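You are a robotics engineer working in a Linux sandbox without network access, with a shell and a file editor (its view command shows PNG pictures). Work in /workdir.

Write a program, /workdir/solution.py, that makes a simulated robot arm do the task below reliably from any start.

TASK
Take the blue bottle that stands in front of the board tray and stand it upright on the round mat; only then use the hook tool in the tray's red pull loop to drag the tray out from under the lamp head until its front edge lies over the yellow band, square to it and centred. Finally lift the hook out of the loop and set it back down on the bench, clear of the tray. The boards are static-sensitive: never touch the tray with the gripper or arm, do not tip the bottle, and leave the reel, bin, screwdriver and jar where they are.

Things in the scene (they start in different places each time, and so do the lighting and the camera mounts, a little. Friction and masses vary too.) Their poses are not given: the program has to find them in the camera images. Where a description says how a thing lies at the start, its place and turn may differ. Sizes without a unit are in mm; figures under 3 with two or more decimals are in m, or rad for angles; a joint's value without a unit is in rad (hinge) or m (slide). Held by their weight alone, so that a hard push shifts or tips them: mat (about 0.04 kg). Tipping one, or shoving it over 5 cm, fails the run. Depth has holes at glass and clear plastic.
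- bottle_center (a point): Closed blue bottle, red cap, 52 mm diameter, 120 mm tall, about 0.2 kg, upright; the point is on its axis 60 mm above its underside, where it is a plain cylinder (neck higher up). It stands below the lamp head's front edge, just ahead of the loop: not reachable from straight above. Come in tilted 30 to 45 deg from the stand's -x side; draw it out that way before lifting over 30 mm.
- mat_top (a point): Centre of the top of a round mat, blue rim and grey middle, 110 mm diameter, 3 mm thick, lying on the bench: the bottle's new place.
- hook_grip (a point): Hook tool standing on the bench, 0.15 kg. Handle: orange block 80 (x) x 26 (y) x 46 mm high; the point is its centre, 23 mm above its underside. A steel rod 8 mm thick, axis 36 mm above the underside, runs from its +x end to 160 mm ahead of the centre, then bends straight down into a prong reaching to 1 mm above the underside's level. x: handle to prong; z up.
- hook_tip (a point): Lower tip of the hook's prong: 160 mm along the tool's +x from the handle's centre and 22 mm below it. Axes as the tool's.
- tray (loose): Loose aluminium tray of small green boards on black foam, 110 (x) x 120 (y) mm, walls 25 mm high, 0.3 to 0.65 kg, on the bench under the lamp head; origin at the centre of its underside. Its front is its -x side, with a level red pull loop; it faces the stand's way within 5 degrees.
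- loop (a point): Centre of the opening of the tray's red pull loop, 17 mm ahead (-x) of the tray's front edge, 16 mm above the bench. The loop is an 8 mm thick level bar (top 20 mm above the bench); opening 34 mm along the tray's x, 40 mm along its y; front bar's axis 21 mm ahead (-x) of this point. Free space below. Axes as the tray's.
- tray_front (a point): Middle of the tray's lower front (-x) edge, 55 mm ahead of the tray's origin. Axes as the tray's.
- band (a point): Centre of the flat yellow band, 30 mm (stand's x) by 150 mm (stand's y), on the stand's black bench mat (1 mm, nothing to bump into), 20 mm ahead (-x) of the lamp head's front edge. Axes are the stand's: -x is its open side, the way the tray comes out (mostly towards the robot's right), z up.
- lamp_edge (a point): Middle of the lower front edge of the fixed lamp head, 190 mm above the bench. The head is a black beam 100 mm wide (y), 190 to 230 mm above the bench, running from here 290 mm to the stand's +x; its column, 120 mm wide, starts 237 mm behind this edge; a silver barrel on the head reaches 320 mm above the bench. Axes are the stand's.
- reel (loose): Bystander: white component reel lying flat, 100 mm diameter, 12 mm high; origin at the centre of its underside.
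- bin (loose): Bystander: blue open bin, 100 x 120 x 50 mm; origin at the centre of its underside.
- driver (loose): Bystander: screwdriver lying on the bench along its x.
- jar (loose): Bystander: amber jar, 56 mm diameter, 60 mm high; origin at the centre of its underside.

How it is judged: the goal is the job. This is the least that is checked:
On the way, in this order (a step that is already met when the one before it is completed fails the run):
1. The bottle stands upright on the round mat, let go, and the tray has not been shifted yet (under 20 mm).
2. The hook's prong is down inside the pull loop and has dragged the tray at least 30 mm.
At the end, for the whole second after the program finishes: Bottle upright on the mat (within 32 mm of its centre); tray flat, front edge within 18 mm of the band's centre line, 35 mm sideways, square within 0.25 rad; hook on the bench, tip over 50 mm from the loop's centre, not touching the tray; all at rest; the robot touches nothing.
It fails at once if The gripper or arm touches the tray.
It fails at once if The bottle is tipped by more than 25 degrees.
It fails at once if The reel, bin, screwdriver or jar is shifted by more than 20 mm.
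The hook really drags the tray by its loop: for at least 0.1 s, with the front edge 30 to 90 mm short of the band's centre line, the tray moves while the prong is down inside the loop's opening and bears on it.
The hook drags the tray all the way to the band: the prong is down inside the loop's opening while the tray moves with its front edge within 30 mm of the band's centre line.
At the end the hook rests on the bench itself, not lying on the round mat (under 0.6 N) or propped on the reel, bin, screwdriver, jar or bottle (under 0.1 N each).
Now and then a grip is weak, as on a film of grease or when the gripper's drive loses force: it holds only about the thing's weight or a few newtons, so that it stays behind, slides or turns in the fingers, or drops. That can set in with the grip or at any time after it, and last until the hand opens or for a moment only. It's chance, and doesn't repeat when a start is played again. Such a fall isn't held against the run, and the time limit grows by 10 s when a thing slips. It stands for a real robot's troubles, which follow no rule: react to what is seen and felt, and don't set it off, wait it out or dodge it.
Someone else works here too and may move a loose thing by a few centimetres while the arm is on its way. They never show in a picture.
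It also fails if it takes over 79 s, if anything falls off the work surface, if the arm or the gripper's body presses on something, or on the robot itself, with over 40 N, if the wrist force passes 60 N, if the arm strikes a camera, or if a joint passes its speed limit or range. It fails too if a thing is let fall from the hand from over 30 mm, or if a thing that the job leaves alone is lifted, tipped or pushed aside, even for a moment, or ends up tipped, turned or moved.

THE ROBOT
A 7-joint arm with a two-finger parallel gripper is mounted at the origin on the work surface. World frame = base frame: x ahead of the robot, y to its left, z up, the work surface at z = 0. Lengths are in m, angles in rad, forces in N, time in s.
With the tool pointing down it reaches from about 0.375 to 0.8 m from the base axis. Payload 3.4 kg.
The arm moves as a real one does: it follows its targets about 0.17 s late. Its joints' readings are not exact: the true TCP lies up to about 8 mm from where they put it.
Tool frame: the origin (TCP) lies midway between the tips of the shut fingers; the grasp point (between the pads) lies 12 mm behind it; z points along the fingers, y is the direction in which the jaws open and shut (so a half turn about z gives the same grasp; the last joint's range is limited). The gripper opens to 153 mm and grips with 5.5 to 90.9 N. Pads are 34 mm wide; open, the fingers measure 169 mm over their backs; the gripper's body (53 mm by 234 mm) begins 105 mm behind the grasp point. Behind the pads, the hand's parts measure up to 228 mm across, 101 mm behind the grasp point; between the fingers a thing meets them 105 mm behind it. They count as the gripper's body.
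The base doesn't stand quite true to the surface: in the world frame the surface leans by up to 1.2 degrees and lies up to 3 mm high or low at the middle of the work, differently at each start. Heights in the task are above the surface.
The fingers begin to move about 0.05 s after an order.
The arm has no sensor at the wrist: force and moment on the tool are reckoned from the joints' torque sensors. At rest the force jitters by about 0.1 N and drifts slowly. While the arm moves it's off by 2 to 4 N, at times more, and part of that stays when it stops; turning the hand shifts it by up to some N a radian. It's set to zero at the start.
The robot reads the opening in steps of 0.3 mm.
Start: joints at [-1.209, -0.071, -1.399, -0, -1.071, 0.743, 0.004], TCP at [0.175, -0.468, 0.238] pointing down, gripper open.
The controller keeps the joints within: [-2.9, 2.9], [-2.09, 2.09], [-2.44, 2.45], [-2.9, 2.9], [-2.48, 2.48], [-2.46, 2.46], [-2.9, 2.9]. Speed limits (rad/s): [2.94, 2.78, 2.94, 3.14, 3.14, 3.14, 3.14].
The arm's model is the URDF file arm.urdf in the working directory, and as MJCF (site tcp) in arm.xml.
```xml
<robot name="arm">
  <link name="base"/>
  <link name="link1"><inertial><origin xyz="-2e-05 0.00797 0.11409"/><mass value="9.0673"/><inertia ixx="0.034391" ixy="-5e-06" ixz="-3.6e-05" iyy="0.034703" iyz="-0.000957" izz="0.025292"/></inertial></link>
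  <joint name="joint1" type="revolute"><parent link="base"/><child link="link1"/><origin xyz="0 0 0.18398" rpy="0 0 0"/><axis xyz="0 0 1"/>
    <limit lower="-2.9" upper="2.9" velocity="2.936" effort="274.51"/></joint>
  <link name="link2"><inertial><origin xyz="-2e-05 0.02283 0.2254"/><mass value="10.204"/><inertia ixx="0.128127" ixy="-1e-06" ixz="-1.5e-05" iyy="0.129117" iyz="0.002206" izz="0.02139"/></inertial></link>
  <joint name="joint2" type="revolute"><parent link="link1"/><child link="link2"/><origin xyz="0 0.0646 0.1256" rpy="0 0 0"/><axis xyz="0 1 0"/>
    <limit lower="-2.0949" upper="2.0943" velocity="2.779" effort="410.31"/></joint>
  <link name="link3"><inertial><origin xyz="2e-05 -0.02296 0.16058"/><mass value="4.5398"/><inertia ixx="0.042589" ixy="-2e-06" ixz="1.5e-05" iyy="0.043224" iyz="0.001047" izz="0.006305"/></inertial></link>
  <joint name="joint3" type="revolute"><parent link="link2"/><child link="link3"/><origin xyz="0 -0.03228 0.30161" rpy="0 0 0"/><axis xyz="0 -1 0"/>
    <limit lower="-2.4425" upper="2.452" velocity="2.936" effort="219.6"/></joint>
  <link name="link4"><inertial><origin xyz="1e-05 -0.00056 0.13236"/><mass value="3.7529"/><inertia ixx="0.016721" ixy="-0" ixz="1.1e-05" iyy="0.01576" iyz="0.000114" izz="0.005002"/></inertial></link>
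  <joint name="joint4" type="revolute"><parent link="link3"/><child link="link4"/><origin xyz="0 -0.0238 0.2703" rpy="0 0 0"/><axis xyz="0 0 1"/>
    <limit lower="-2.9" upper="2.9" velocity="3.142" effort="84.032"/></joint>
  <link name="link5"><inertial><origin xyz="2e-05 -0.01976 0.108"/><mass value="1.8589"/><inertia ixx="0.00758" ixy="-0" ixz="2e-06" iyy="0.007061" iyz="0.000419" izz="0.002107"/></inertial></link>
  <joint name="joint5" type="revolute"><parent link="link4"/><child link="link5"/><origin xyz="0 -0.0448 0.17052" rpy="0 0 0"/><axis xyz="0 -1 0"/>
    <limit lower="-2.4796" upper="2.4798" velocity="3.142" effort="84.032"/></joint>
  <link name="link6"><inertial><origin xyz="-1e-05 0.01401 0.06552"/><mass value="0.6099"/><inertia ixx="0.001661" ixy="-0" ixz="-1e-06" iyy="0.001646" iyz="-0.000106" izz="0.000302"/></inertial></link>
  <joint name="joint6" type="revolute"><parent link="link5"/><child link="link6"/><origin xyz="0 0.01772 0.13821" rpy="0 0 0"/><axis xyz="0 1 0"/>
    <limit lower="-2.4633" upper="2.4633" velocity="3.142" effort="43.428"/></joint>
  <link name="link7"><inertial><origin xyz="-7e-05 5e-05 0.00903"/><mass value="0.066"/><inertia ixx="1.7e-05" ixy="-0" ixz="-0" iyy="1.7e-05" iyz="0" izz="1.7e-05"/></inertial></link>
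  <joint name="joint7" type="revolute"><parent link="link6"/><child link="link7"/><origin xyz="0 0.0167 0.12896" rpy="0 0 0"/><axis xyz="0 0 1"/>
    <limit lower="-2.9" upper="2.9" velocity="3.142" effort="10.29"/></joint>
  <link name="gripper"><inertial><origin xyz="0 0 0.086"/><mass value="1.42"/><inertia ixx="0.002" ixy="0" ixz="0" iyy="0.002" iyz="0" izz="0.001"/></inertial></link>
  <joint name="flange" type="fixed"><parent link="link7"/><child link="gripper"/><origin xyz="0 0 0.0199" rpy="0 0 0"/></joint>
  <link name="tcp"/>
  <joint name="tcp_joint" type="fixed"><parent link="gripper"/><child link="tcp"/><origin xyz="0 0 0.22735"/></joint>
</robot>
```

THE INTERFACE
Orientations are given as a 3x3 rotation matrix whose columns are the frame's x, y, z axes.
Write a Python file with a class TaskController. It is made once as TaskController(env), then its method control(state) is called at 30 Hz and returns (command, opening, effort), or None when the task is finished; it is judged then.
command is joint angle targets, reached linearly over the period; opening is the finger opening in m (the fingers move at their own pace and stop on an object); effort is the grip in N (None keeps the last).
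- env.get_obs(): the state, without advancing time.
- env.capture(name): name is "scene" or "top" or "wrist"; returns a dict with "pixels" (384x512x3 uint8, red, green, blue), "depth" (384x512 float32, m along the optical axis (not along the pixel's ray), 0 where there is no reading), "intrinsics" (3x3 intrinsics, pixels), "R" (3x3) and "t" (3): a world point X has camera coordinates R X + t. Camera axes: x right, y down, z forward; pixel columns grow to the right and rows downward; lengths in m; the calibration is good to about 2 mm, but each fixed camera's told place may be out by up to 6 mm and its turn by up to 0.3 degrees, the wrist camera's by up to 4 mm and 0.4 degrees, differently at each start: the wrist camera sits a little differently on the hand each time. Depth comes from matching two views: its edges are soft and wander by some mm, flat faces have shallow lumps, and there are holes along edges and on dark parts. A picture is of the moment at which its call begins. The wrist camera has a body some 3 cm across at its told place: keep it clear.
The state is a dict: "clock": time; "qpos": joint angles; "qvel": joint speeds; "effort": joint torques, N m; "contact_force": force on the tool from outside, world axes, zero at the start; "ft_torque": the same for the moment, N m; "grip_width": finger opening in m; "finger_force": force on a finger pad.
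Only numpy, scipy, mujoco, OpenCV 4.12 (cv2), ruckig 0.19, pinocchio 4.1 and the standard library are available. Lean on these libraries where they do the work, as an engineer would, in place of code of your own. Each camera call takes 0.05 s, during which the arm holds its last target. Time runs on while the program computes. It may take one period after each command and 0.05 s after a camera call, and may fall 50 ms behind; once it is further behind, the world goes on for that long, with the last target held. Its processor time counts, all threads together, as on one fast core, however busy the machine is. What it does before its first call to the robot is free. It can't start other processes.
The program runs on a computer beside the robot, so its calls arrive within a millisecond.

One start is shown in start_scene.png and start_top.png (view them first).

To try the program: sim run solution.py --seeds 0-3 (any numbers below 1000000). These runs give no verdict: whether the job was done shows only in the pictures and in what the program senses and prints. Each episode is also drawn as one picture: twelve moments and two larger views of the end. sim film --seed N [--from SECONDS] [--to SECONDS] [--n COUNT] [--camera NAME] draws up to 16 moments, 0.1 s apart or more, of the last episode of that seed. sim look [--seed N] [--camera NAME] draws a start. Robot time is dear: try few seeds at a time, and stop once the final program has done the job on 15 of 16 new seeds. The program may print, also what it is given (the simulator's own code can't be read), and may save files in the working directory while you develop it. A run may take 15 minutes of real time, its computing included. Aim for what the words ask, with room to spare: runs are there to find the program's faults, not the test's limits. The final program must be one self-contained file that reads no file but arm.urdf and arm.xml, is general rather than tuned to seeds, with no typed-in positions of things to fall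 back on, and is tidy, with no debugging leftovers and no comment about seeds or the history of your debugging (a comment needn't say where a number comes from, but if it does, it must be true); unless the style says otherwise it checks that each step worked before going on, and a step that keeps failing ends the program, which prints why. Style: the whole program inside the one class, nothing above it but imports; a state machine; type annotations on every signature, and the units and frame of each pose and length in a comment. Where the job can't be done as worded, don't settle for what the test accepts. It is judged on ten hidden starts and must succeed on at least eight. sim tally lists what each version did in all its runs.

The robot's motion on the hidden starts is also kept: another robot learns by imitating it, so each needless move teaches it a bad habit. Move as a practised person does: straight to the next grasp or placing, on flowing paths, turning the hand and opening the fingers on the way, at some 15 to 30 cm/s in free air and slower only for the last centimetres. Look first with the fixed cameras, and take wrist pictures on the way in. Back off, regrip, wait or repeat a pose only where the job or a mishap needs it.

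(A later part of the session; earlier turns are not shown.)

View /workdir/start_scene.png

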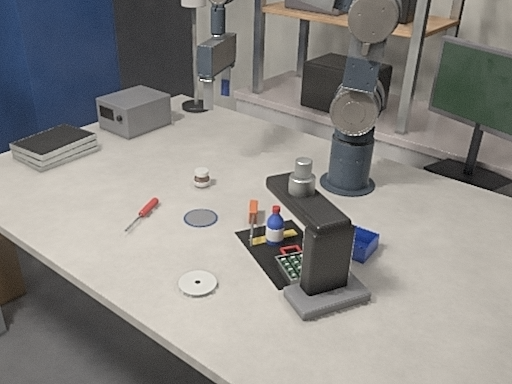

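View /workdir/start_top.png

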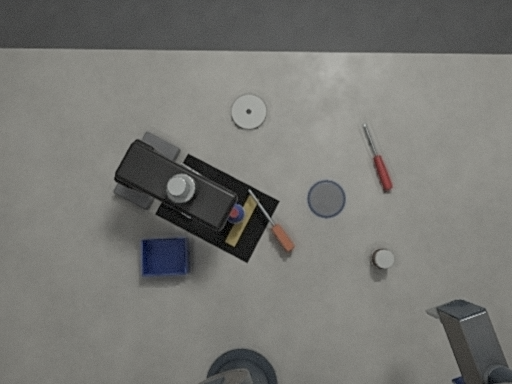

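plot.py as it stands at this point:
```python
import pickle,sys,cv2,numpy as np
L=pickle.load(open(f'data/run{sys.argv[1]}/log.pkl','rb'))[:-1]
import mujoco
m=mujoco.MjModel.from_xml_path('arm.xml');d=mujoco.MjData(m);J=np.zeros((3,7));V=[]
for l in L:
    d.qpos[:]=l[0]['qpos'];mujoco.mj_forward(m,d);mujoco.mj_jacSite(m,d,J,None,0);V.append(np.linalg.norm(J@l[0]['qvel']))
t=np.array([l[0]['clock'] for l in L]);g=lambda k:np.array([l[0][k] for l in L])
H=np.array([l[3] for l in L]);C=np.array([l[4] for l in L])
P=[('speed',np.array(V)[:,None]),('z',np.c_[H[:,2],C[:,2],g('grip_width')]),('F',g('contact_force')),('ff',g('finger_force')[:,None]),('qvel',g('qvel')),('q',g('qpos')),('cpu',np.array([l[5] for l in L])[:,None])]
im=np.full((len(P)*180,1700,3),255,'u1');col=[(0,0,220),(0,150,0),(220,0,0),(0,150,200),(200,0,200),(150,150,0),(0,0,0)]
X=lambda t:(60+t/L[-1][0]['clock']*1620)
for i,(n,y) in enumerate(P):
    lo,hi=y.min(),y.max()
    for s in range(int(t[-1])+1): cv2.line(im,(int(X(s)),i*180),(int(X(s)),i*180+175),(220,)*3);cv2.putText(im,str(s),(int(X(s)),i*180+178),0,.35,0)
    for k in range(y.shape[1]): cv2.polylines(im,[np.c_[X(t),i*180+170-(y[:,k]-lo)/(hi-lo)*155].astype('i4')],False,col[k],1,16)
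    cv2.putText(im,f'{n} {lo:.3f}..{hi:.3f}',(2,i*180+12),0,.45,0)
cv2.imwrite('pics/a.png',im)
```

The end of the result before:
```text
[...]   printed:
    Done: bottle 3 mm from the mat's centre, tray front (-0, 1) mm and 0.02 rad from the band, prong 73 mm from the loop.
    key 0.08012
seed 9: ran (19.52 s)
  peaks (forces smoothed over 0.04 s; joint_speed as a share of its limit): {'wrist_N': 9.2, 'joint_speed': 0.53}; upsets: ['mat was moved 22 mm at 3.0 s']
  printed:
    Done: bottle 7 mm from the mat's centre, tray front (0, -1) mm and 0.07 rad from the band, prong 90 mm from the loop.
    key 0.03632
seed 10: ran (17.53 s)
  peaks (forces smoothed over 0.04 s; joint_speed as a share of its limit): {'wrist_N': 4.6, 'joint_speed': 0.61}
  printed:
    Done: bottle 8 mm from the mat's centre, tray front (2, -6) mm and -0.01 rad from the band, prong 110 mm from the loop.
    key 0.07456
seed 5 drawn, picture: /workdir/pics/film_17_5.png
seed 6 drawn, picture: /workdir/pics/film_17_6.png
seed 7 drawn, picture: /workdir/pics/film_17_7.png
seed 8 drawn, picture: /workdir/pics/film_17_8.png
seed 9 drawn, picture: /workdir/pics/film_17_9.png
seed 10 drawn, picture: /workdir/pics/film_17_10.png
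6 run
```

```bash
cd /workdir; cat > f.py <<'E'
import pickle,sys,numpy as np
np.set_printoptions(precision=4,suppress=True,linewidth=200)
for r in sys.argv[1:]:
    L=pickle.load(open(f'data/run{r}/log.pkl','rb'));F=np.array([l[0]['contact_force'] for l in L])
    for i,l in enumerate(L):
        if np.linalg.norm(F[i]-np.median(F[max(0,i-20):i+20],0))>8: print(r,'%.2f'%l[0]['clock'],l[2],F[i].round(1),l[3],l[4][2].round(4),round(l[0]['grip_width'],4),round(l[0]['finger_force']))
E
python3 f.py 5 6 7 8 9 10; for r in 5 6 7; do awk '$1>8.5&&$1<11.5' data/run$r/txt; echo; done; python3 plot.py 5
```

View /workdir/pics/a.png

```text
5 16.00 STOW_HOOK [ 0.9 -3.8  9.9] [ 0.4286 -0.2586  0.0339 -1.9742 -0.    ] 0.0283 0.0259 70
5 16.03 STOW_HOOK [-5.4 -5.6 51.8] [ 0.4288 -0.2588  0.0334 -1.9738  0.0001] 0.0334 0.0259 70
5 16.07 STOW_HOOK [-4.   0.3 42.4] [ 0.4292 -0.2591  0.0334 -1.9737  0.0002] 0.0334 0.0259 70
6 6.47 LEAVE_BOTTLE [-9.8 -7.2 13.3] [ 0.5265 -0.0349  0.0645  1.1955  0.684 ] 0.0645 0.0509 45
6 6.55 LEAVE_BOTTLE [-11.7  -8.   20.7] [ 0.5274 -0.0358  0.0633  1.1951  0.6819] 0.0645 0.0509 45
7 6.65 LEAVE_BOTTLE [-4.  -2.2  9.8] [ 0.5989 -0.2465  0.0602  1.1403  0.6812] 0.0597 0.0509 45
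7 19.97 STOW_HOOK [-1.9 -0.6 11.9] [ 0.4324 -0.2208  0.0335 -2.0025 -0.0002] 0.0325 0.0259 70
7 20.00 STOW_HOOK [-2.4 -1.4 10.8] [ 0.4326 -0.2209  0.0336 -2.0026 -0.    ] 0.0325 0.0259 70
9 17.03 STOW_HOOK [-3.5 -3.1  8.6] [ 0.5282 -0.1771  0.035  -1.8102  0.    ] 0.0342 0.0259 70
9 17.07 STOW_HOOK [-3.5 -2.7  8.3] [ 0.5283 -0.1771  0.035  -1.8101  0.    ] 0.0342 0.0259 70
8.70 #28 wrist _find_hook [ 0.4445 -0.1312  4.688 ] floor [-0.0122 -0.004 ] -0.0047
8.98 #29 wrist _find_hook [ 0.4443 -0.1305  4.6881] floor [-0.0113 -0.0029] -0.0046
9.27 #30 wrist _find_hook None floor [-0.0108 -0.0022] -0.0046
9.68 #31 wrist _find_grip [-1.      0.0105  0.0046  0.0335] floor [-0.0107 -0.0018] -0.0047
9.68 === ENGAGE_LOOP [ 0.4452 -0.1365  0.0288  1.5464 -0.0007]
9.77 #32 wrist _find_grip [-1.      0.0112  0.0046  0.0335] floor [-0.0108 -0.0021] -0.0047
10.05 #33 wrist _find_grip [-1.      0.0078  0.0045  0.0336] floor [-0.0108 -0.002 ] -0.0046
10.33 #34 wrist _find_grip [-1.      0.01    0.0046  0.0335] floor [-0.0114 -0.0031] -0.0047
10.62 #35 wrist _find_grip [-1.      0.006   0.0045  0.0335] floor [-0.0123 -0.0029] -0.0048
10.90 #36 wrist _find_grip [-1.      0.0098  0.0044  0.0336] floor [-0.0127 -0.0028] -0.0047
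11.18 #37 wrist _find_grip [-1.      0.0076  0.0043  0.0335] floor [-0.0125 -0.002 ] -0.0046
11.47 #38 wrist _find_grip [-1.      0.0052  0.0041  0.0335] floor [-0.0144 -0.0008] -0.0045

8.90 #24 wrist _find_hook [ 0.3531 -0.309   1.2721] floor [-0.0169  0.0061] -0.0016
9.18 #25 wrist _find_hook [ 0.3534 -0.3087  1.272 ] floor [-0.0142  0.0083] -0.0014
9.47 #26 wrist _find_hook [ 0.3527 -0.3087  1.275 ] floor [-0.011   0.0095] -0.0014
9.75 #27 wrist _find_hook [ 0.3519 -0.3086  1.2773] floor [-0.0095  0.0099] -0.0016
10.03 #28 wrist _find_hook [ 0.3518 -0.3086  1.2917] floor [-0.0091  0.0099] -0.0015
10.32 #29 wrist _find_hook [ 0.3517 -0.3085  1.2842] floor [-0.0092  0.01  ] -0.0014
10.73 #30 wrist _find_grip [-1.      0.0082  0.0028  0.0334] floor [-0.0091  0.0095] -0.0015
10.73 === ENGAGE_LOOP [ 0.3539 -0.3042  0.0323 -1.8643  0.0006]
10.82 #31 wrist _find_grip [-1.      0.0088  0.0029  0.0334] floor [-0.0093  0.0097] -0.0015
11.10 #32 wrist _find_grip [-1.      0.0084  0.0033  0.0341] floor [-0.0091  0.0101] -0.0014
11.10 === RESCUE_HOOK [ 0.3526 -0.3031  0.033  -1.8643 -0.0009]
11.10 #32 wrist _free_spot [ 0.3525 -0.3065 -5.0059] floor [-0.0091  0.0101] -0.0014

8.72 #27 wrist _find_hook [ 0.4648 -0.1611  4.3082] floor [-0.0173 -0.007 ] -0.0006
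9.00 #28 wrist _find_hook [ 0.4649 -0.1602  4.3019] floor [-0.0176 -0.007 ] -0.0006
9.28 #29 wrist _find_hook [ 0.4649 -0.1601  4.3001] floor [-0.0178 -0.0069] -0.0006
9.57 #30 wrist _find_hook [ 0.4653 -0.1593  4.3007] floor [-0.0176 -0.0065] -0.0006
9.98 #31 wrist _find_grip [-1.      0.0175  0.0034  0.0333] floor [-0.0178 -0.0062] -0.0006
9.98 === ENGAGE_LOOP [ 0.4637 -0.1652  0.0328  1.1602 -0.    ]
10.07 #32 wrist _find_grip [-1.      0.0174  0.0035  0.0334] floor [-0.0178 -0.006 ] -0.0006
10.35 #33 wrist _find_grip [-1.      0.003   0.0037  0.0336] floor [-0.0178 -0.0063] -0.0006
10.35 === RESCUE_HOOK [ 0.4618 -0.1644  0.0344  1.1604 -0.0002]
10.35 #33 wrist _free_spot [ 0.4643 -0.1616 -1.9823] floor [-0.0178 -0.0063] -0.0006
```

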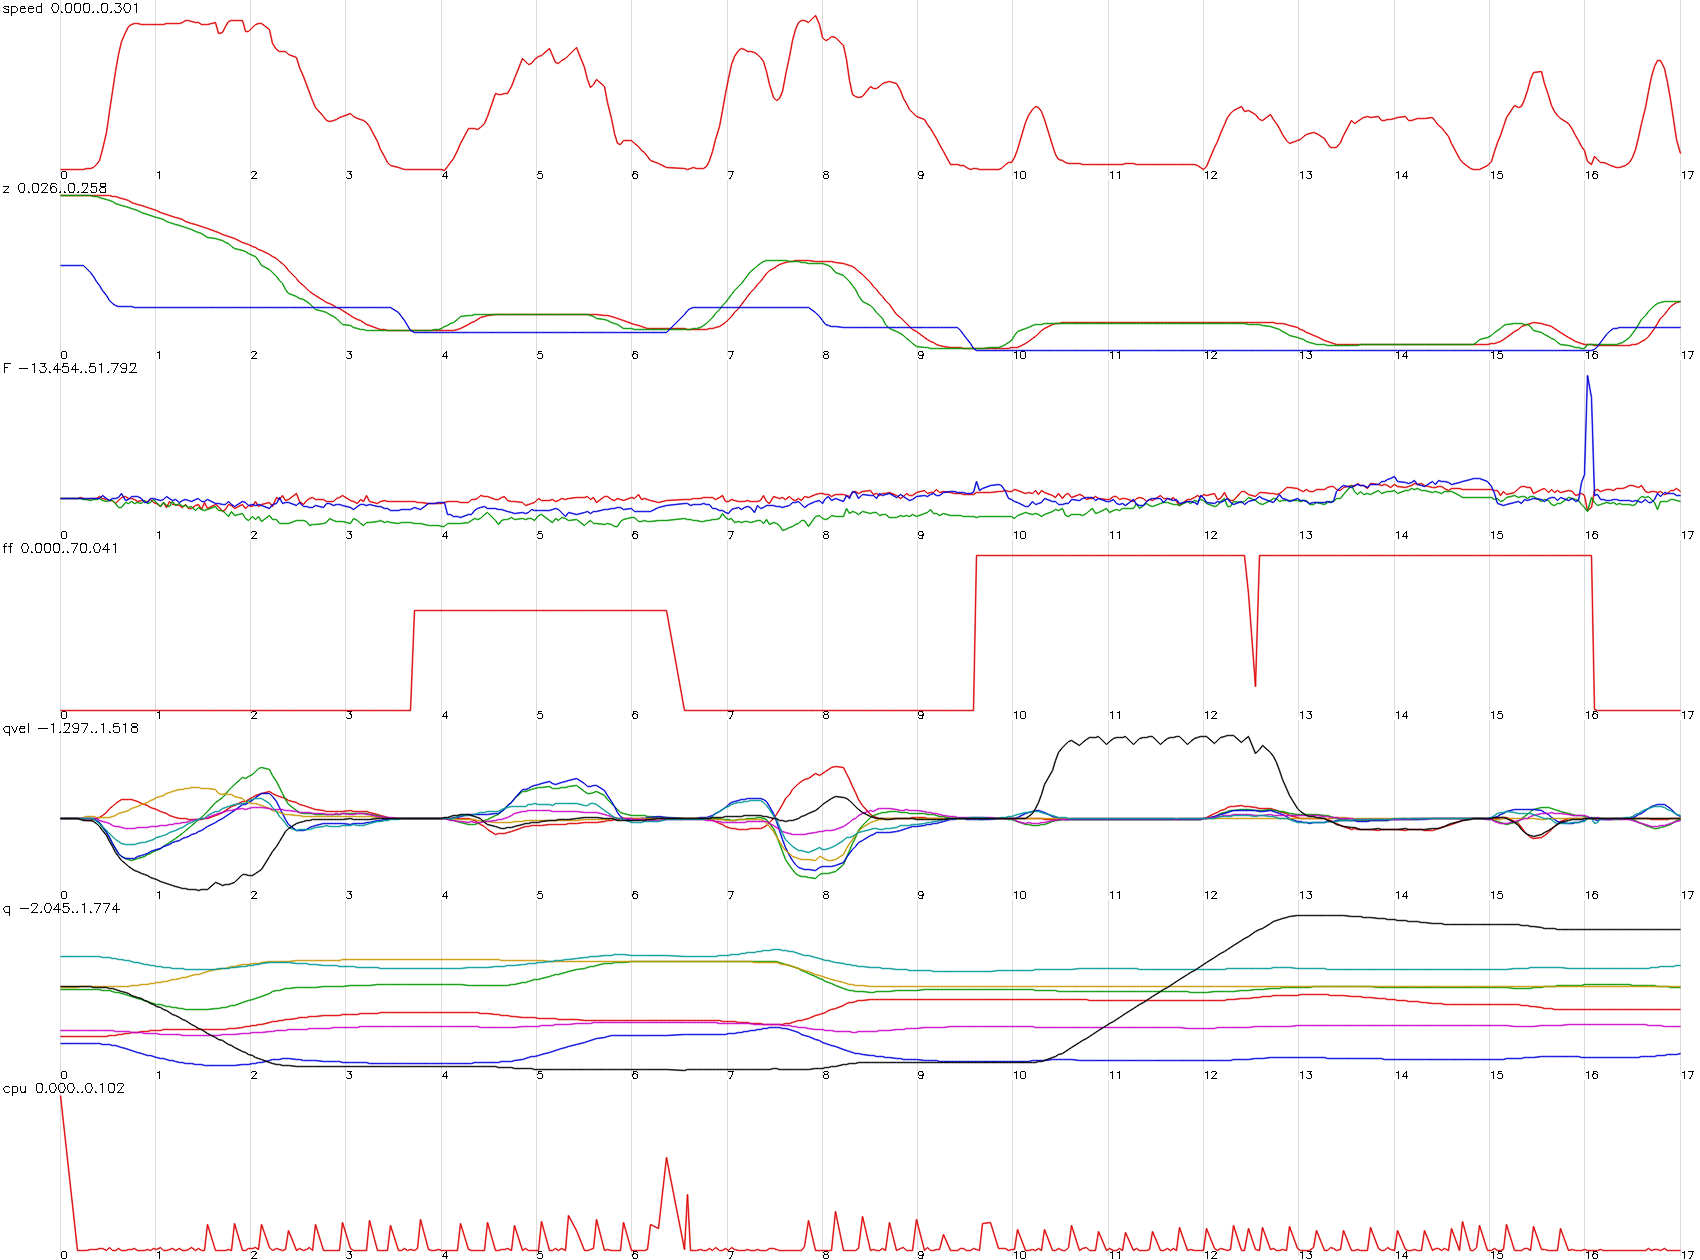

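```bash
cd /workdir; awk '$1>12&&$1<17' data/run5/txt | cut -c1-90; python3 - <<'E'
import pickle,numpy as np
np.set_printoptions(precision=4,suppress=True,linewidth=200)
for r,a,b in ((6,10.6,12.2),(7,9.9,11.4),(5,12.4,12.7),(6,6.1,6.7)):
    for l in pickle.load(open(f'data/run{r}/log.pkl','rb')):
        if a<l[0]['clock']<b: print(r,'%.2f'%l[0]['clock'],l[2],l[0]['contact_force'].round(1),l[3][2].round(4),l[4][2].round(4),round(l[0]['grip_width'],4),round(l[0]['finger_force'],1))
E
for r in 5 6 7 8 9 10; do grep "_find_mat\|_find_band \[\|LEAVE\|scene _find_bottle" data/run$r/txt | cut -c1-70; echo; done
```

View /workdir/pics/film_17_6.png

```text
12.03 #40 wrist _find_grip [-1.      0.0084  0.0042  0.0335] floor [-0.0153  0.0022] -0.00
12.32 #41 wrist _find_grip [-1.      0.0095  0.0047  0.0335] floor [-0.0135  0.0004] -0.00
12.47 #42 scene _find_loop [0.5412 0.0523 1.0517] floor [-0.0135  0.0004] -0.0048
12.62 #43 wrist _find_grip [-1.     -0.0284  0.0044  0.0383] floor [-0.0119 -0.0016] -0.00
12.90 #44 wrist _find_grip [-1.     -0.0297  0.004   0.0383] floor [-0.0108 -0.0016] -0.00
13.05 === DRAG_TRAY [ 0.4869 -0.0896  0.055  -1.9669 -0.0001]
13.18 #45 wrist _find_grip [-1.     -0.0312  0.0046  0.0383] floor [-0.0107 -0.0014] -0.00
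13.47 #46 wrist _find_grip [-1.     -0.0255  0.0042  0.0384] floor [-0.0108 -0.0014] -0.00
13.75 #47 wrist _find_grip [-1.     -0.0207  0.0044  0.0383] floor [-0.0114 -0.0016] -0.00
14.03 #48 wrist _find_grip [-1.     -0.0217  0.0044  0.0383] floor [-0.0119 -0.0013] -0.00
14.32 #49 wrist _find_grip [-1.     -0.0215  0.0043  0.0383] floor [-0.0117 -0.0009] -0.00
14.60 #50 wrist _find_grip [-1.     -0.0231  0.0041  0.0383] floor [-0.0118 -0.0002] -0.00
14.72 #51 top _find_loop [ 0.5059 -0.0422  1.1233] floor [-0.0118 -0.0002] -0.0048
14.72 === STOW_HOOK [ 0.4405 -0.1979  0.0344 -1.978  -0.0016]
14.72 #51 top _free_spot [ 0.4278 -0.2637 -5.1164] floor [-0.0118 -0.0002] -0.0048
14.90 #52 wrist _find_grip [-1.     -0.0192  0.0044  0.0383] floor [-0.012  -0.0001] -0.00
15.18 #53 wrist _find_grip [-1.     -0.0296  0.0043  0.0383] floor [-0.0121  0.0001] -0.00
15.47 #54 wrist _find_grip [-1.     -0.0286  0.004   0.0383] floor [-0.0122  0.0004] -0.00
15.75 #55 wrist _find_grip [-1.     -0.0337  0.0043  0.0384] floor [-0.012   0.0017] -0.00
16.27 === INSPECT [ 0.4294 -0.2589  0.0321 -1.9731  0.0005]
6 10.63 TAKE_HOOK [ 0.1 -2.   1.5] 0.0323 0.0315 0.0288 0.0
6 10.67 TAKE_HOOK [ 0.8 -2.7  4.9] 0.0323 0.0315 0.0259 69.7
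6 10.70 TAKE_HOOK [-0.8 -1.4  6.4] 0.0322 0.0315 0.0259 69.7
6 10.73 ENGAGE_LOOP [-0.8 -1.3  6.3] 0.0323 0.0315 0.0259 69.7
6 10.82 ENGAGE_LOOP [-0.5 -1.4  8.2] 0.0323 0.0322 0.0259 69.7
6 10.90 ENGAGE_LOOP [-0.2 -2.5  2.1] 0.0321 0.0331 0.0259 8.7
6 10.93 ENGAGE_LOOP [-0.4 -2.6  1.6] 0.0319 0.0347 0.0259 6.7
6 10.97 ENGAGE_LOOP [-0.5 -2.5  1.4] 0.0318 0.0369 0.0259 6.3
6 11.00 ENGAGE_LOOP [-0.6 -2.5  1.1] 0.0318 0.0399 0.0259 6.2
6 11.03 ENGAGE_LOOP [-0.2 -3.1  0.5] 0.0319 0.0434 0.0259 6.2
6 11.07 ENGAGE_LOOP [ 0.3 -3.2 -0.3] 0.0322 0.0505 0.0259 6.2
6 11.10 RESCUE_HOOK [-0.1 -3.3 -1.4] 0.033 0.0505 0.0259 6.2
6 11.18 RESCUE_HOOK [ 1.5 -2.2 -1.4] 0.0385 0.0504 0.0259 6.2
6 11.22 RESCUE_HOOK [ 1.6 -2.3 -0.3] 0.0418 0.0503 0.0259 6.2
6 11.25 RESCUE_HOOK [ 1.8 -1.5  0.8] 0.045 0.05 0.0259 6.2
6 11.28 RESCUE_HOOK [ 1.5 -2.2  1. ] 0.0478 0.0494 0.0259 6.1
6 11.32 RESCUE_HOOK [ 0.6 -1.9  0.3] 0.0499 0.0485 0.0259 6.2
6 11.35 RESCUE_HOOK [ 1.2 -3.   1.3] 0.0511 0.0473 0.0259 6.2
6 11.38 RESCUE_HOOK [ 0.6 -2.7  0.7] 0.0515 0.0458 0.0256 6.2
6 11.42 RESCUE_HOOK [ 1.  -3.   1.7] 0.0514 0.0441 0.0256 6.2
6 11.45 RESCUE_HOOK [ 1.5 -2.4  1.9] 0.0509 0.0422 0.0259 6.2
6 11.48 RESCUE_HOOK [ 1.7 -2.4  1.9] 0.0501 0.0402 0.0259 6.2
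6 11.52 RESCUE_HOOK [ 2.3 -2.2  1.9] 0.0489 0.0383 0.0259 6.2
6 11.55 RESCUE_HOOK [ 1.6 -2.1  1.2] 0.0474 0.0366 0.0259 6.2
6 11.58 RESCUE_HOOK [ 2.1 -2.9  0.9] 0.0457 0.035 0.0259 6.2
6 11.62 RESCUE_HOOK [ 2.2 -2.3  0.5] 0.0437 0.0337 0.0259 6.2
6 11.65 RESCUE_HOOK [ 1.6 -3.1  1.6] 0.0417 0.0328 0.0259 6.2
6 11.68 RESCUE_HOOK [ 1.9 -3.5  1.9] 0.0396 0.0322 0.0259 6.2
6 11.72 RESCUE_HOOK [ 1.5 -1.8  2.8] 0.0377 0.0318 0.0259 6.2
6 11.75 RESCUE_HOOK [ 1.6 -1.9  2.1] 0.036 0.0316 0.0259 6.2
6 11.78 RESCUE_HOOK [ 2.3 -2.   1.3] 0.0344 0.0316 0.0259 6.2
6 11.82 RESCUE_HOOK [ 1.3 -2.3  1.6] 0.0333 0.0316 0.0259 6.2
6 11.85 RESCUE_HOOK [ 1.7 -1.7  1. ] 0.0324 0.0316 0.0259 6.2
6 11.88 RESCUE_HOOK [ 0.7 -2.3  0.9] 0.0318 0.0316 0.0259 6.2
6 11.92 RESCUE_HOOK [ 0.1 -1.9  1.2] 0.0316 0.0316 0.0259 6.2
6 11.95 RESCUE_HOOK [ 0.1 -1.9  0.7] 0.0315 0.0316 0.0259 6.2
6 11.98 RESCUE_HOOK [ 0.  -1.5  0.3] 0.0315 0.0316 0.0259 6.2
6 12.02 RESCUE_HOOK [ 0.3 -1.2  0.9] 0.0315 0.0316 0.0268 0.0
6 12.05 RESCUE_HOOK [ 0.2 -1.2  0.8] 0.0315 0.0316 0.0308 0.0
6 12.08 RESCUE_HOOK [-0.1 -1.7  1. ] 0.0315 0.0316 0.0364 0.0
6 12.12 RESCUE_HOOK [-0.2 -1.9  0.7] 0.0315 0.0316 0.0431 0.0
6 12.15 RESCUE_HOOK [-0.2 -1.8  0.7] 0.0315 0.0316 0.0501 0.0
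6 12.18 RESCUE_HOOK [-0.2 -1.9  0.6] 0.0315 0.0316 0.055 0.0
7 9.92 TAKE_HOOK [-5.6 -1.   5.7] 0.0328 0.0324 0.0259 69.7
7 9.95 TAKE_HOOK [-5.6 -0.5  2.2] 0.0328 0.0324 0.0259 69.7
7 9.98 ENGAGE_LOOP [-5.6 -0.5  3. ] 0.0328 0.0324 0.0259 69.7
7 10.07 ENGAGE_LOOP [-5.2 -0.5  4.3] 0.0328 0.0331 0.0259 69.7
7 10.15 ENGAGE_LOOP [-5.7 -0.1  2.8] 0.0327 0.034 0.0259 20.3
7 10.18 ENGAGE_LOOP [-5.8 -0.3  2.5] 0.0326 0.0356 0.0259 18.9
7 10.22 ENGAGE_LOOP [-5.8  0.1  0.3] 0.0326 0.0378 0.0259 18.6
7 10.25 ENGAGE_LOOP [-6.2  0.4 -1.6] 0.0327 0.0408 0.0259 18.6
7 10.28 ENGAGE_LOOP [-5.6  0.4 -1.4] 0.033 0.0443 0.0259 18.5
7 10.32 ENGAGE_LOOP [-5.3 -0.5 -1.9] 0.0334 0.0513 0.0259 18.5
7 10.35 RESCUE_HOOK [-4.9 -0.6 -3. ] 0.0344 0.0513 0.0259 18.5
7 10.43 RESCUE_HOOK [-6.1  1.3 -2.7] 0.0398 0.0512 0.0259 18.5
7 10.47 RESCUE_HOOK [-6.7  1.4 -1.8] 0.043 0.0511 0.0259 18.5
7 10.50 RESCUE_HOOK [-5.5  0.8 -1.1] 0.0462 0.0508 0.0259 18.5
7 10.53 RESCUE_HOOK [-5.2  0.3 -1.6] 0.0488 0.0502 0.0259 18.5
7 10.57 RESCUE_HOOK [-5.7 -0.5 -1.5] 0.0508 0.0493 0.0259 18.5
7 10.60 RESCUE_HOOK [-4.9 -0.5 -1.2] 0.052 0.0481 0.0259 18.5
7 10.63 RESCUE_HOOK [-4.5 -0.8 -1.1] 0.0524 0.0466 0.0259 18.5
7 10.67 RESCUE_HOOK [-4.6 -0.4 -1.3] 0.0523 0.0449 0.0259 18.5
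7 10.70 RESCUE_HOOK [-4.3 -1.4 -1.1] 0.0518 0.043 0.0259 18.5
7 10.73 RESCUE_HOOK [-5.4 -1.6 -1.3] 0.0509 0.041 0.0259 18.5
7 10.77 RESCUE_HOOK [-5.8 -1.3 -0.2] 0.0497 0.0391 0.0259 18.5
7 10.80 RESCUE_HOOK [-5.9 -0.8  0.2] 0.0481 0.0374 0.0259 18.5
7 10.83 RESCUE_HOOK [-5.1  0.5 -0.1] 0.0463 0.0358 0.0259 18.5
7 10.87 RESCUE_HOOK [-5.4 -1.1 -0.9] 0.0444 0.0345 0.0259 18.5
7 10.90 RESCUE_HOOK [-4.1 -0.1  0.4] 0.0424 0.0336 0.0259 18.5
7 10.93 RESCUE_HOOK [-3.8  1.   0.4] 0.0404 0.033 0.0259 18.5
7 10.97 RESCUE_HOOK [-4.5  0.6 -1.1] 0.0385 0.0326 0.0259 18.5
7 11.00 RESCUE_HOOK [-3.9  1.3 -1.6] 0.0367 0.0324 0.0259 18.5
7 11.03 RESCUE_HOOK [-4.   0.9  1.6] 0.0353 0.0324 0.0259 18.5
7 11.07 RESCUE_HOOK [-4.8  0.7  1.9] 0.0342 0.0324 0.0259 18.5
7 11.10 RESCUE_HOOK [-5.2  0.2  1.5] 0.0334 0.0324 0.0259 18.5
7 11.13 RESCUE_HOOK [-5.2  0.1  1.8] 0.033 0.0324 0.0259 18.5
7 11.17 RESCUE_HOOK [-5.3 -0.2  2.3] 0.0327 0.0324 0.0259 18.5
7 11.20 RESCUE_HOOK [-5.1 -0.1  2.4] 0.0326 0.0324 0.0259 18.5
7 11.23 RESCUE_HOOK [-5.2 -0.   0.7] 0.0326 0.0324 0.0259 18.5
7 11.27 RESCUE_HOOK [-4.4 -0.8  0.2] 0.0326 0.0324 0.0268 0.0
7 11.30 RESCUE_HOOK [-4.3 -0.7  0.4] 0.0327 0.0324 0.0308 0.0
7 11.33 RESCUE_HOOK [-4.  -1.2  0.3] 0.0327 0.0324 0.0364 0.0
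7 11.37 RESCUE_HOOK [-3.9 -1.3  0.2] 0.0326 0.0324 0.0431 0.0
5 12.43 ENGAGE_LOOP [ 2.6 -1.7 -2.5] 0.0667 0.0648 0.0259 69.7
5 12.47 ENGAGE_LOOP [ 1.6  0.4 -1.5] 0.0668 0.0648 0.0259 52.4
5 12.55 ENGAGE_LOOP [ 0.7 -1.  -0.7] 0.0667 0.0647 0.0259 10.4
5 12.58 ENGAGE_LOOP [ 2.2 -2.4  0.7] 0.0667 0.0641 0.0259 70.0
5 12.62 ENGAGE_LOOP [ 2.1 -2.8 -0.2] 0.0667 0.0626 0.0259 70.0
6 6.18 PLACE_BOTTLE [-5.3 -5.3 -4.2] 0.0766 0.0651 0.0509 45.0
6 6.22 PLACE_BOTTLE [-5.3 -3.8 -3.3] 0.0746 0.0637 0.0509 45.0
6 6.25 PLACE_BOTTLE [-5.9 -2.4 -2.2] 0.0726 0.0625 0.0509 45.0
6 6.28 PLACE_BOTTLE [-6.8 -2.9 -2.8] 0.0705 0.0617 0.0509 45.0
6 6.32 PLACE_BOTTLE [-5.9 -3.1 -3.5] 0.0686 0.0612 0.0509 45.0
6 6.35 PLACE_BOTTLE [-6.3 -3.7 -4.1] 0.0668 0.0609 0.0509 45.0
6 6.38 PLACE_BOTTLE [-7.2 -3.9 -4.2] 0.0652 0.0608 0.0509 45.0
6 6.47 LEAVE_BOTTLE [-9.8 -7.2 13.3] 0.0645 0.0645 0.0509 45.0
6 6.55 LEAVE_BOTTLE [-11.7  -8.   20.7] 0.0633 0.0645 0.0509 45.0
0.05 #1 scene _find_band [ 0.5177 -0.0269  1.1519] floor [0. 0.] 0.000
0.05 #1 scene _find_mat [ 0.5932 -0.2374] floor [0. 0.] 0.0000
0.05 #1 scene _find_mat [ 0.6037 -0.2363] floor [0. 0.] 0.0000
0.05 #1 scene _find_bottle [ 0.5191 -0.0082] floor [0. 0.] 0.0000
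1.55 #3 wrist _find_band [ 0.5128 -0.0266  1.1534] floor [-0.0141  0.0
1.83 #4 wrist _find_band [ 0.5131 -0.0268  1.153 ] floor [-0.0118  0.0
2.12 #5 wrist _find_band [ 0.5135 -0.0265  1.1578] floor [-0.0108  0.0
3.47 #10 scene _find_mat [ 0.5886 -0.2372] floor [-0.0099 -0.0046] -0.
5.42 #17 scene _find_mat [ 0.5882 -0.2372] floor [-0.0106  0.001 ] -0.
6.28 #21 scene _find_mat [ 0.5868 -0.2394] floor [-0.0111  0.0016] -0.
6.28 === LEAVE_BOTTLE [ 0.5879 -0.236   0.0576  1.1585  0.6815]
6.37 #22 wrist _find_band [ 0.5123 -0.028   1.1668] floor [-0.011   0.
17.13 #58 scene _find_bottle [ 0.5789 -0.2426] floor [-0.0123  0.0013]

0.05 #1 scene _find_band [0.4622 0.1403 1.1847] floor [0. 0.] 0.0000
0.05 #1 scene _find_mat [ 0.5294 -0.0364] floor [0. 0.] 0.0000
0.05 #1 scene _find_mat [ 0.5394 -0.0335] floor [0. 0.] 0.0000
0.05 #1 scene _find_bottle [0.4895 0.1648] floor [0. 0.] 0.0000
2.05 #3 wrist _find_band [0.457  0.1423 1.1908] floor [-0.0158  0.0045
2.33 #4 wrist _find_band [0.4576 0.1411 1.1902] floor [-0.0137  0.0027
2.62 #5 wrist _find_band [0.4598 0.1398 1.1943] floor [-0.0116 -0.    
3.93 #10 scene _find_mat [ 0.5269 -0.0371] floor [-0.0129 -0.0042] -0.
5.70 #16 scene _find_mat [ 0.526  -0.0365] floor [-0.0107 -0.0003] -0.
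6.47 #20 scene _find_mat [ 0.5266 -0.0367] floor [-0.0104  0.0021] -0.
6.47 === LEAVE_BOTTLE [ 0.5265 -0.0349  0.0645  1.1955  0.684 ]
6.55 #21 wrist _find_band [0.4569 0.1403 1.2035] floor [-0.0105  0.002
21.75 #67 scene _find_bottle [ 0.522  -0.0365] floor [-0.0084  0.004 ]

0.05 #1 scene _find_band [0.5308 0.0077 1.1397] floor [0. 0.] 0.0000
0.05 #1 scene _find_mat [ 0.6059 -0.2497] floor [0. 0.] 0.0000
0.05 #1 scene _find_mat [ 0.6006 -0.2449] floor [0. 0.] 0.0000
0.05 #1 scene _find_bottle [0.535  0.0386] floor [0. 0.] 0.0000
1.72 #3 wrist _find_band [0.5234 0.0112 1.1377] floor [-0.0198 -0.0009
2.00 #4 wrist _find_band [0.5236 0.0105 1.1408] floor [-0.0163 -0.0027
2.28 #5 wrist _find_band [0.5247 0.0099 1.1403] floor [-0.0128 -0.0052
3.63 #10 scene _find_mat [ 0.6    -0.2474] floor [-0.0107 -0.0101] -0.
5.78 #17 scene _find_mat [ 0.5998 -0.2466] floor [-0.0105 -0.0036] -0.
6.65 #21 scene _find_mat [ 0.5992 -0.2482] floor [-0.0107 -0.0041] -0.
6.65 === LEAVE_BOTTLE [ 0.5989 -0.2465  0.0602  1.1403  0.6812]
6.73 #22 wrist _find_band [0.5223 0.0086 1.1384] floor [-0.0108 -0.004
21.10 #68 scene _find_bottle [ 0.5896 -0.2489] floor [-0.0144  0.0064]

0.05 #1 scene _find_band [0.5324 0.0975 1.3255] floor [0. 0.] 0.0000
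0.05 #1 scene _find_mat [ 0.6149 -0.1868] floor [0. 0.] 0.0000
0.05 #1 scene _find_mat None floor [0. 0.] 0.0000
0.05 #1 scene _find_bottle [0.5409 0.1196] floor [0. 0.] 0.0000
1.98 #3 wrist _find_band [0.5253 0.101  1.3444] floor [-0.0146 -0.0028
2.27 #4 wrist _find_band [0.5248 0.0995 1.3348] floor [-0.0112 -0.0015
2.55 #5 wrist _find_band [0.5261 0.0992 1.3349] floor [-0.0093 -0.0028
2.83 #6 wrist _find_band [0.5279 0.0989 1.3335] floor [-0.0094 -0.0087
3.90 #10 scene _find_mat None floor [-0.0091 -0.0095] -0.0052
6.13 #18 scene _find_mat None floor [-0.0084 -0.0006] -0.0061
7.00 #22 scene _find_mat None floor [-0.0085 -0.0027] -0.0062
7.00 === LEAVE_BOTTLE [ 0.6097 -0.1846  0.0574  1.334   0.6811]
7.08 #23 wrist _find_band [0.524  0.0986 1.3282] floor [-0.0085 -0.002
16.77 #56 scene _find_bottle [ 0.6098 -0.1848] floor [-0.0109 -0.0053]

0.05 #1 scene _find_band [0.6182 0.0766 1.3191] floor [0. 0.] 0.0000
0.05 #1 scene _find_mat [ 0.6654 -0.1088] floor [0. 0.] 0.0000
0.05 #1 scene _find_mat [ 0.66   -0.1026] floor [0. 0.] 0.0000
0.05 #1 scene _find_bottle [0.6161 0.0972] floor [0. 0.] 0.0000
2.08 #3 wrist _find_band [0.6049 0.0742 1.3347] floor [-0.0105 -0.0003
2.37 #4 wrist _find_band [0.6055 0.0732 1.3377] floor [-0.0079  0.0012
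2.65 #5 wrist _find_band [0.6064 0.0725 1.339 ] floor [-0.007   0.0006
2.93 #6 wrist _find_band [0.6092 0.071  1.3211] floor [-0.0074 -0.0042
4.00 #10 scene _find_mat [ 0.6377 -0.1248] floor [-0.0067 -0.0038] -0.
5.73 #16 scene _find_mat [ 0.636  -0.1252] floor [-0.0072  0.0013] -0.
6.60 #20 scene _find_mat [ 0.6369 -0.1256] floor [-0.0076  0.0051] -0.
6.60 === LEAVE_BOTTLE [ 0.6367 -0.1237  0.0627  1.322   0.6813]
6.68 #21 wrist _find_band [0.6048 0.071  1.3301] floor [-0.0076  0.005
18.17 #60 scene _find_bottle [ 0.6344 -0.1321] floor [-0.0157 -0.0046]

0.05 #1 scene _find_band [ 0.5492 -0.0382  1.0826] floor [0. 0.] 0.000
0.05 #1 scene _find_mat [ 0.6274 -0.2244] floor [0. 0.] 0.0000
0.05 #1 scene _find_mat [ 0.6317 -0.2157] floor [0. 0.] 0.0000
0.05 #1 scene _find_bottle [ 0.5515 -0.0048] floor [0. 0.] 0.0000
1.65 #3 wrist _find_band [ 0.5425 -0.0356  1.1127] floor [-0.0124  0.0
1.93 #4 wrist _find_band [ 0.543  -0.0358  1.1131] floor [-0.01   -0.0
2.22 #5 wrist _find_band [ 0.5439 -0.0358  1.1143] floor [-0.0096 -0.0
3.57 #10 scene _find_mat [ 0.6216 -0.2228] floor [-0.0091 -0.0089] -0.
5.62 #17 scene _find_mat [ 0.6213 -0.2229] floor [-0.0093 -0.0037] -0.
6.67 #22 scene _find_mat None floor [-0.0106 -0.002 ] -0.0024
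6.67 === LEAVE_BOTTLE [ 0.6221 -0.2217  0.0612  1.1143  0.6801]
6.75 #23 wrist _find_band [ 0.5431 -0.0381  1.1212] floor [-0.0108 -0.
16.18 #55 scene _find_bottle [ 0.6135 -0.2273] floor [-0.0143 -0.0029]
```

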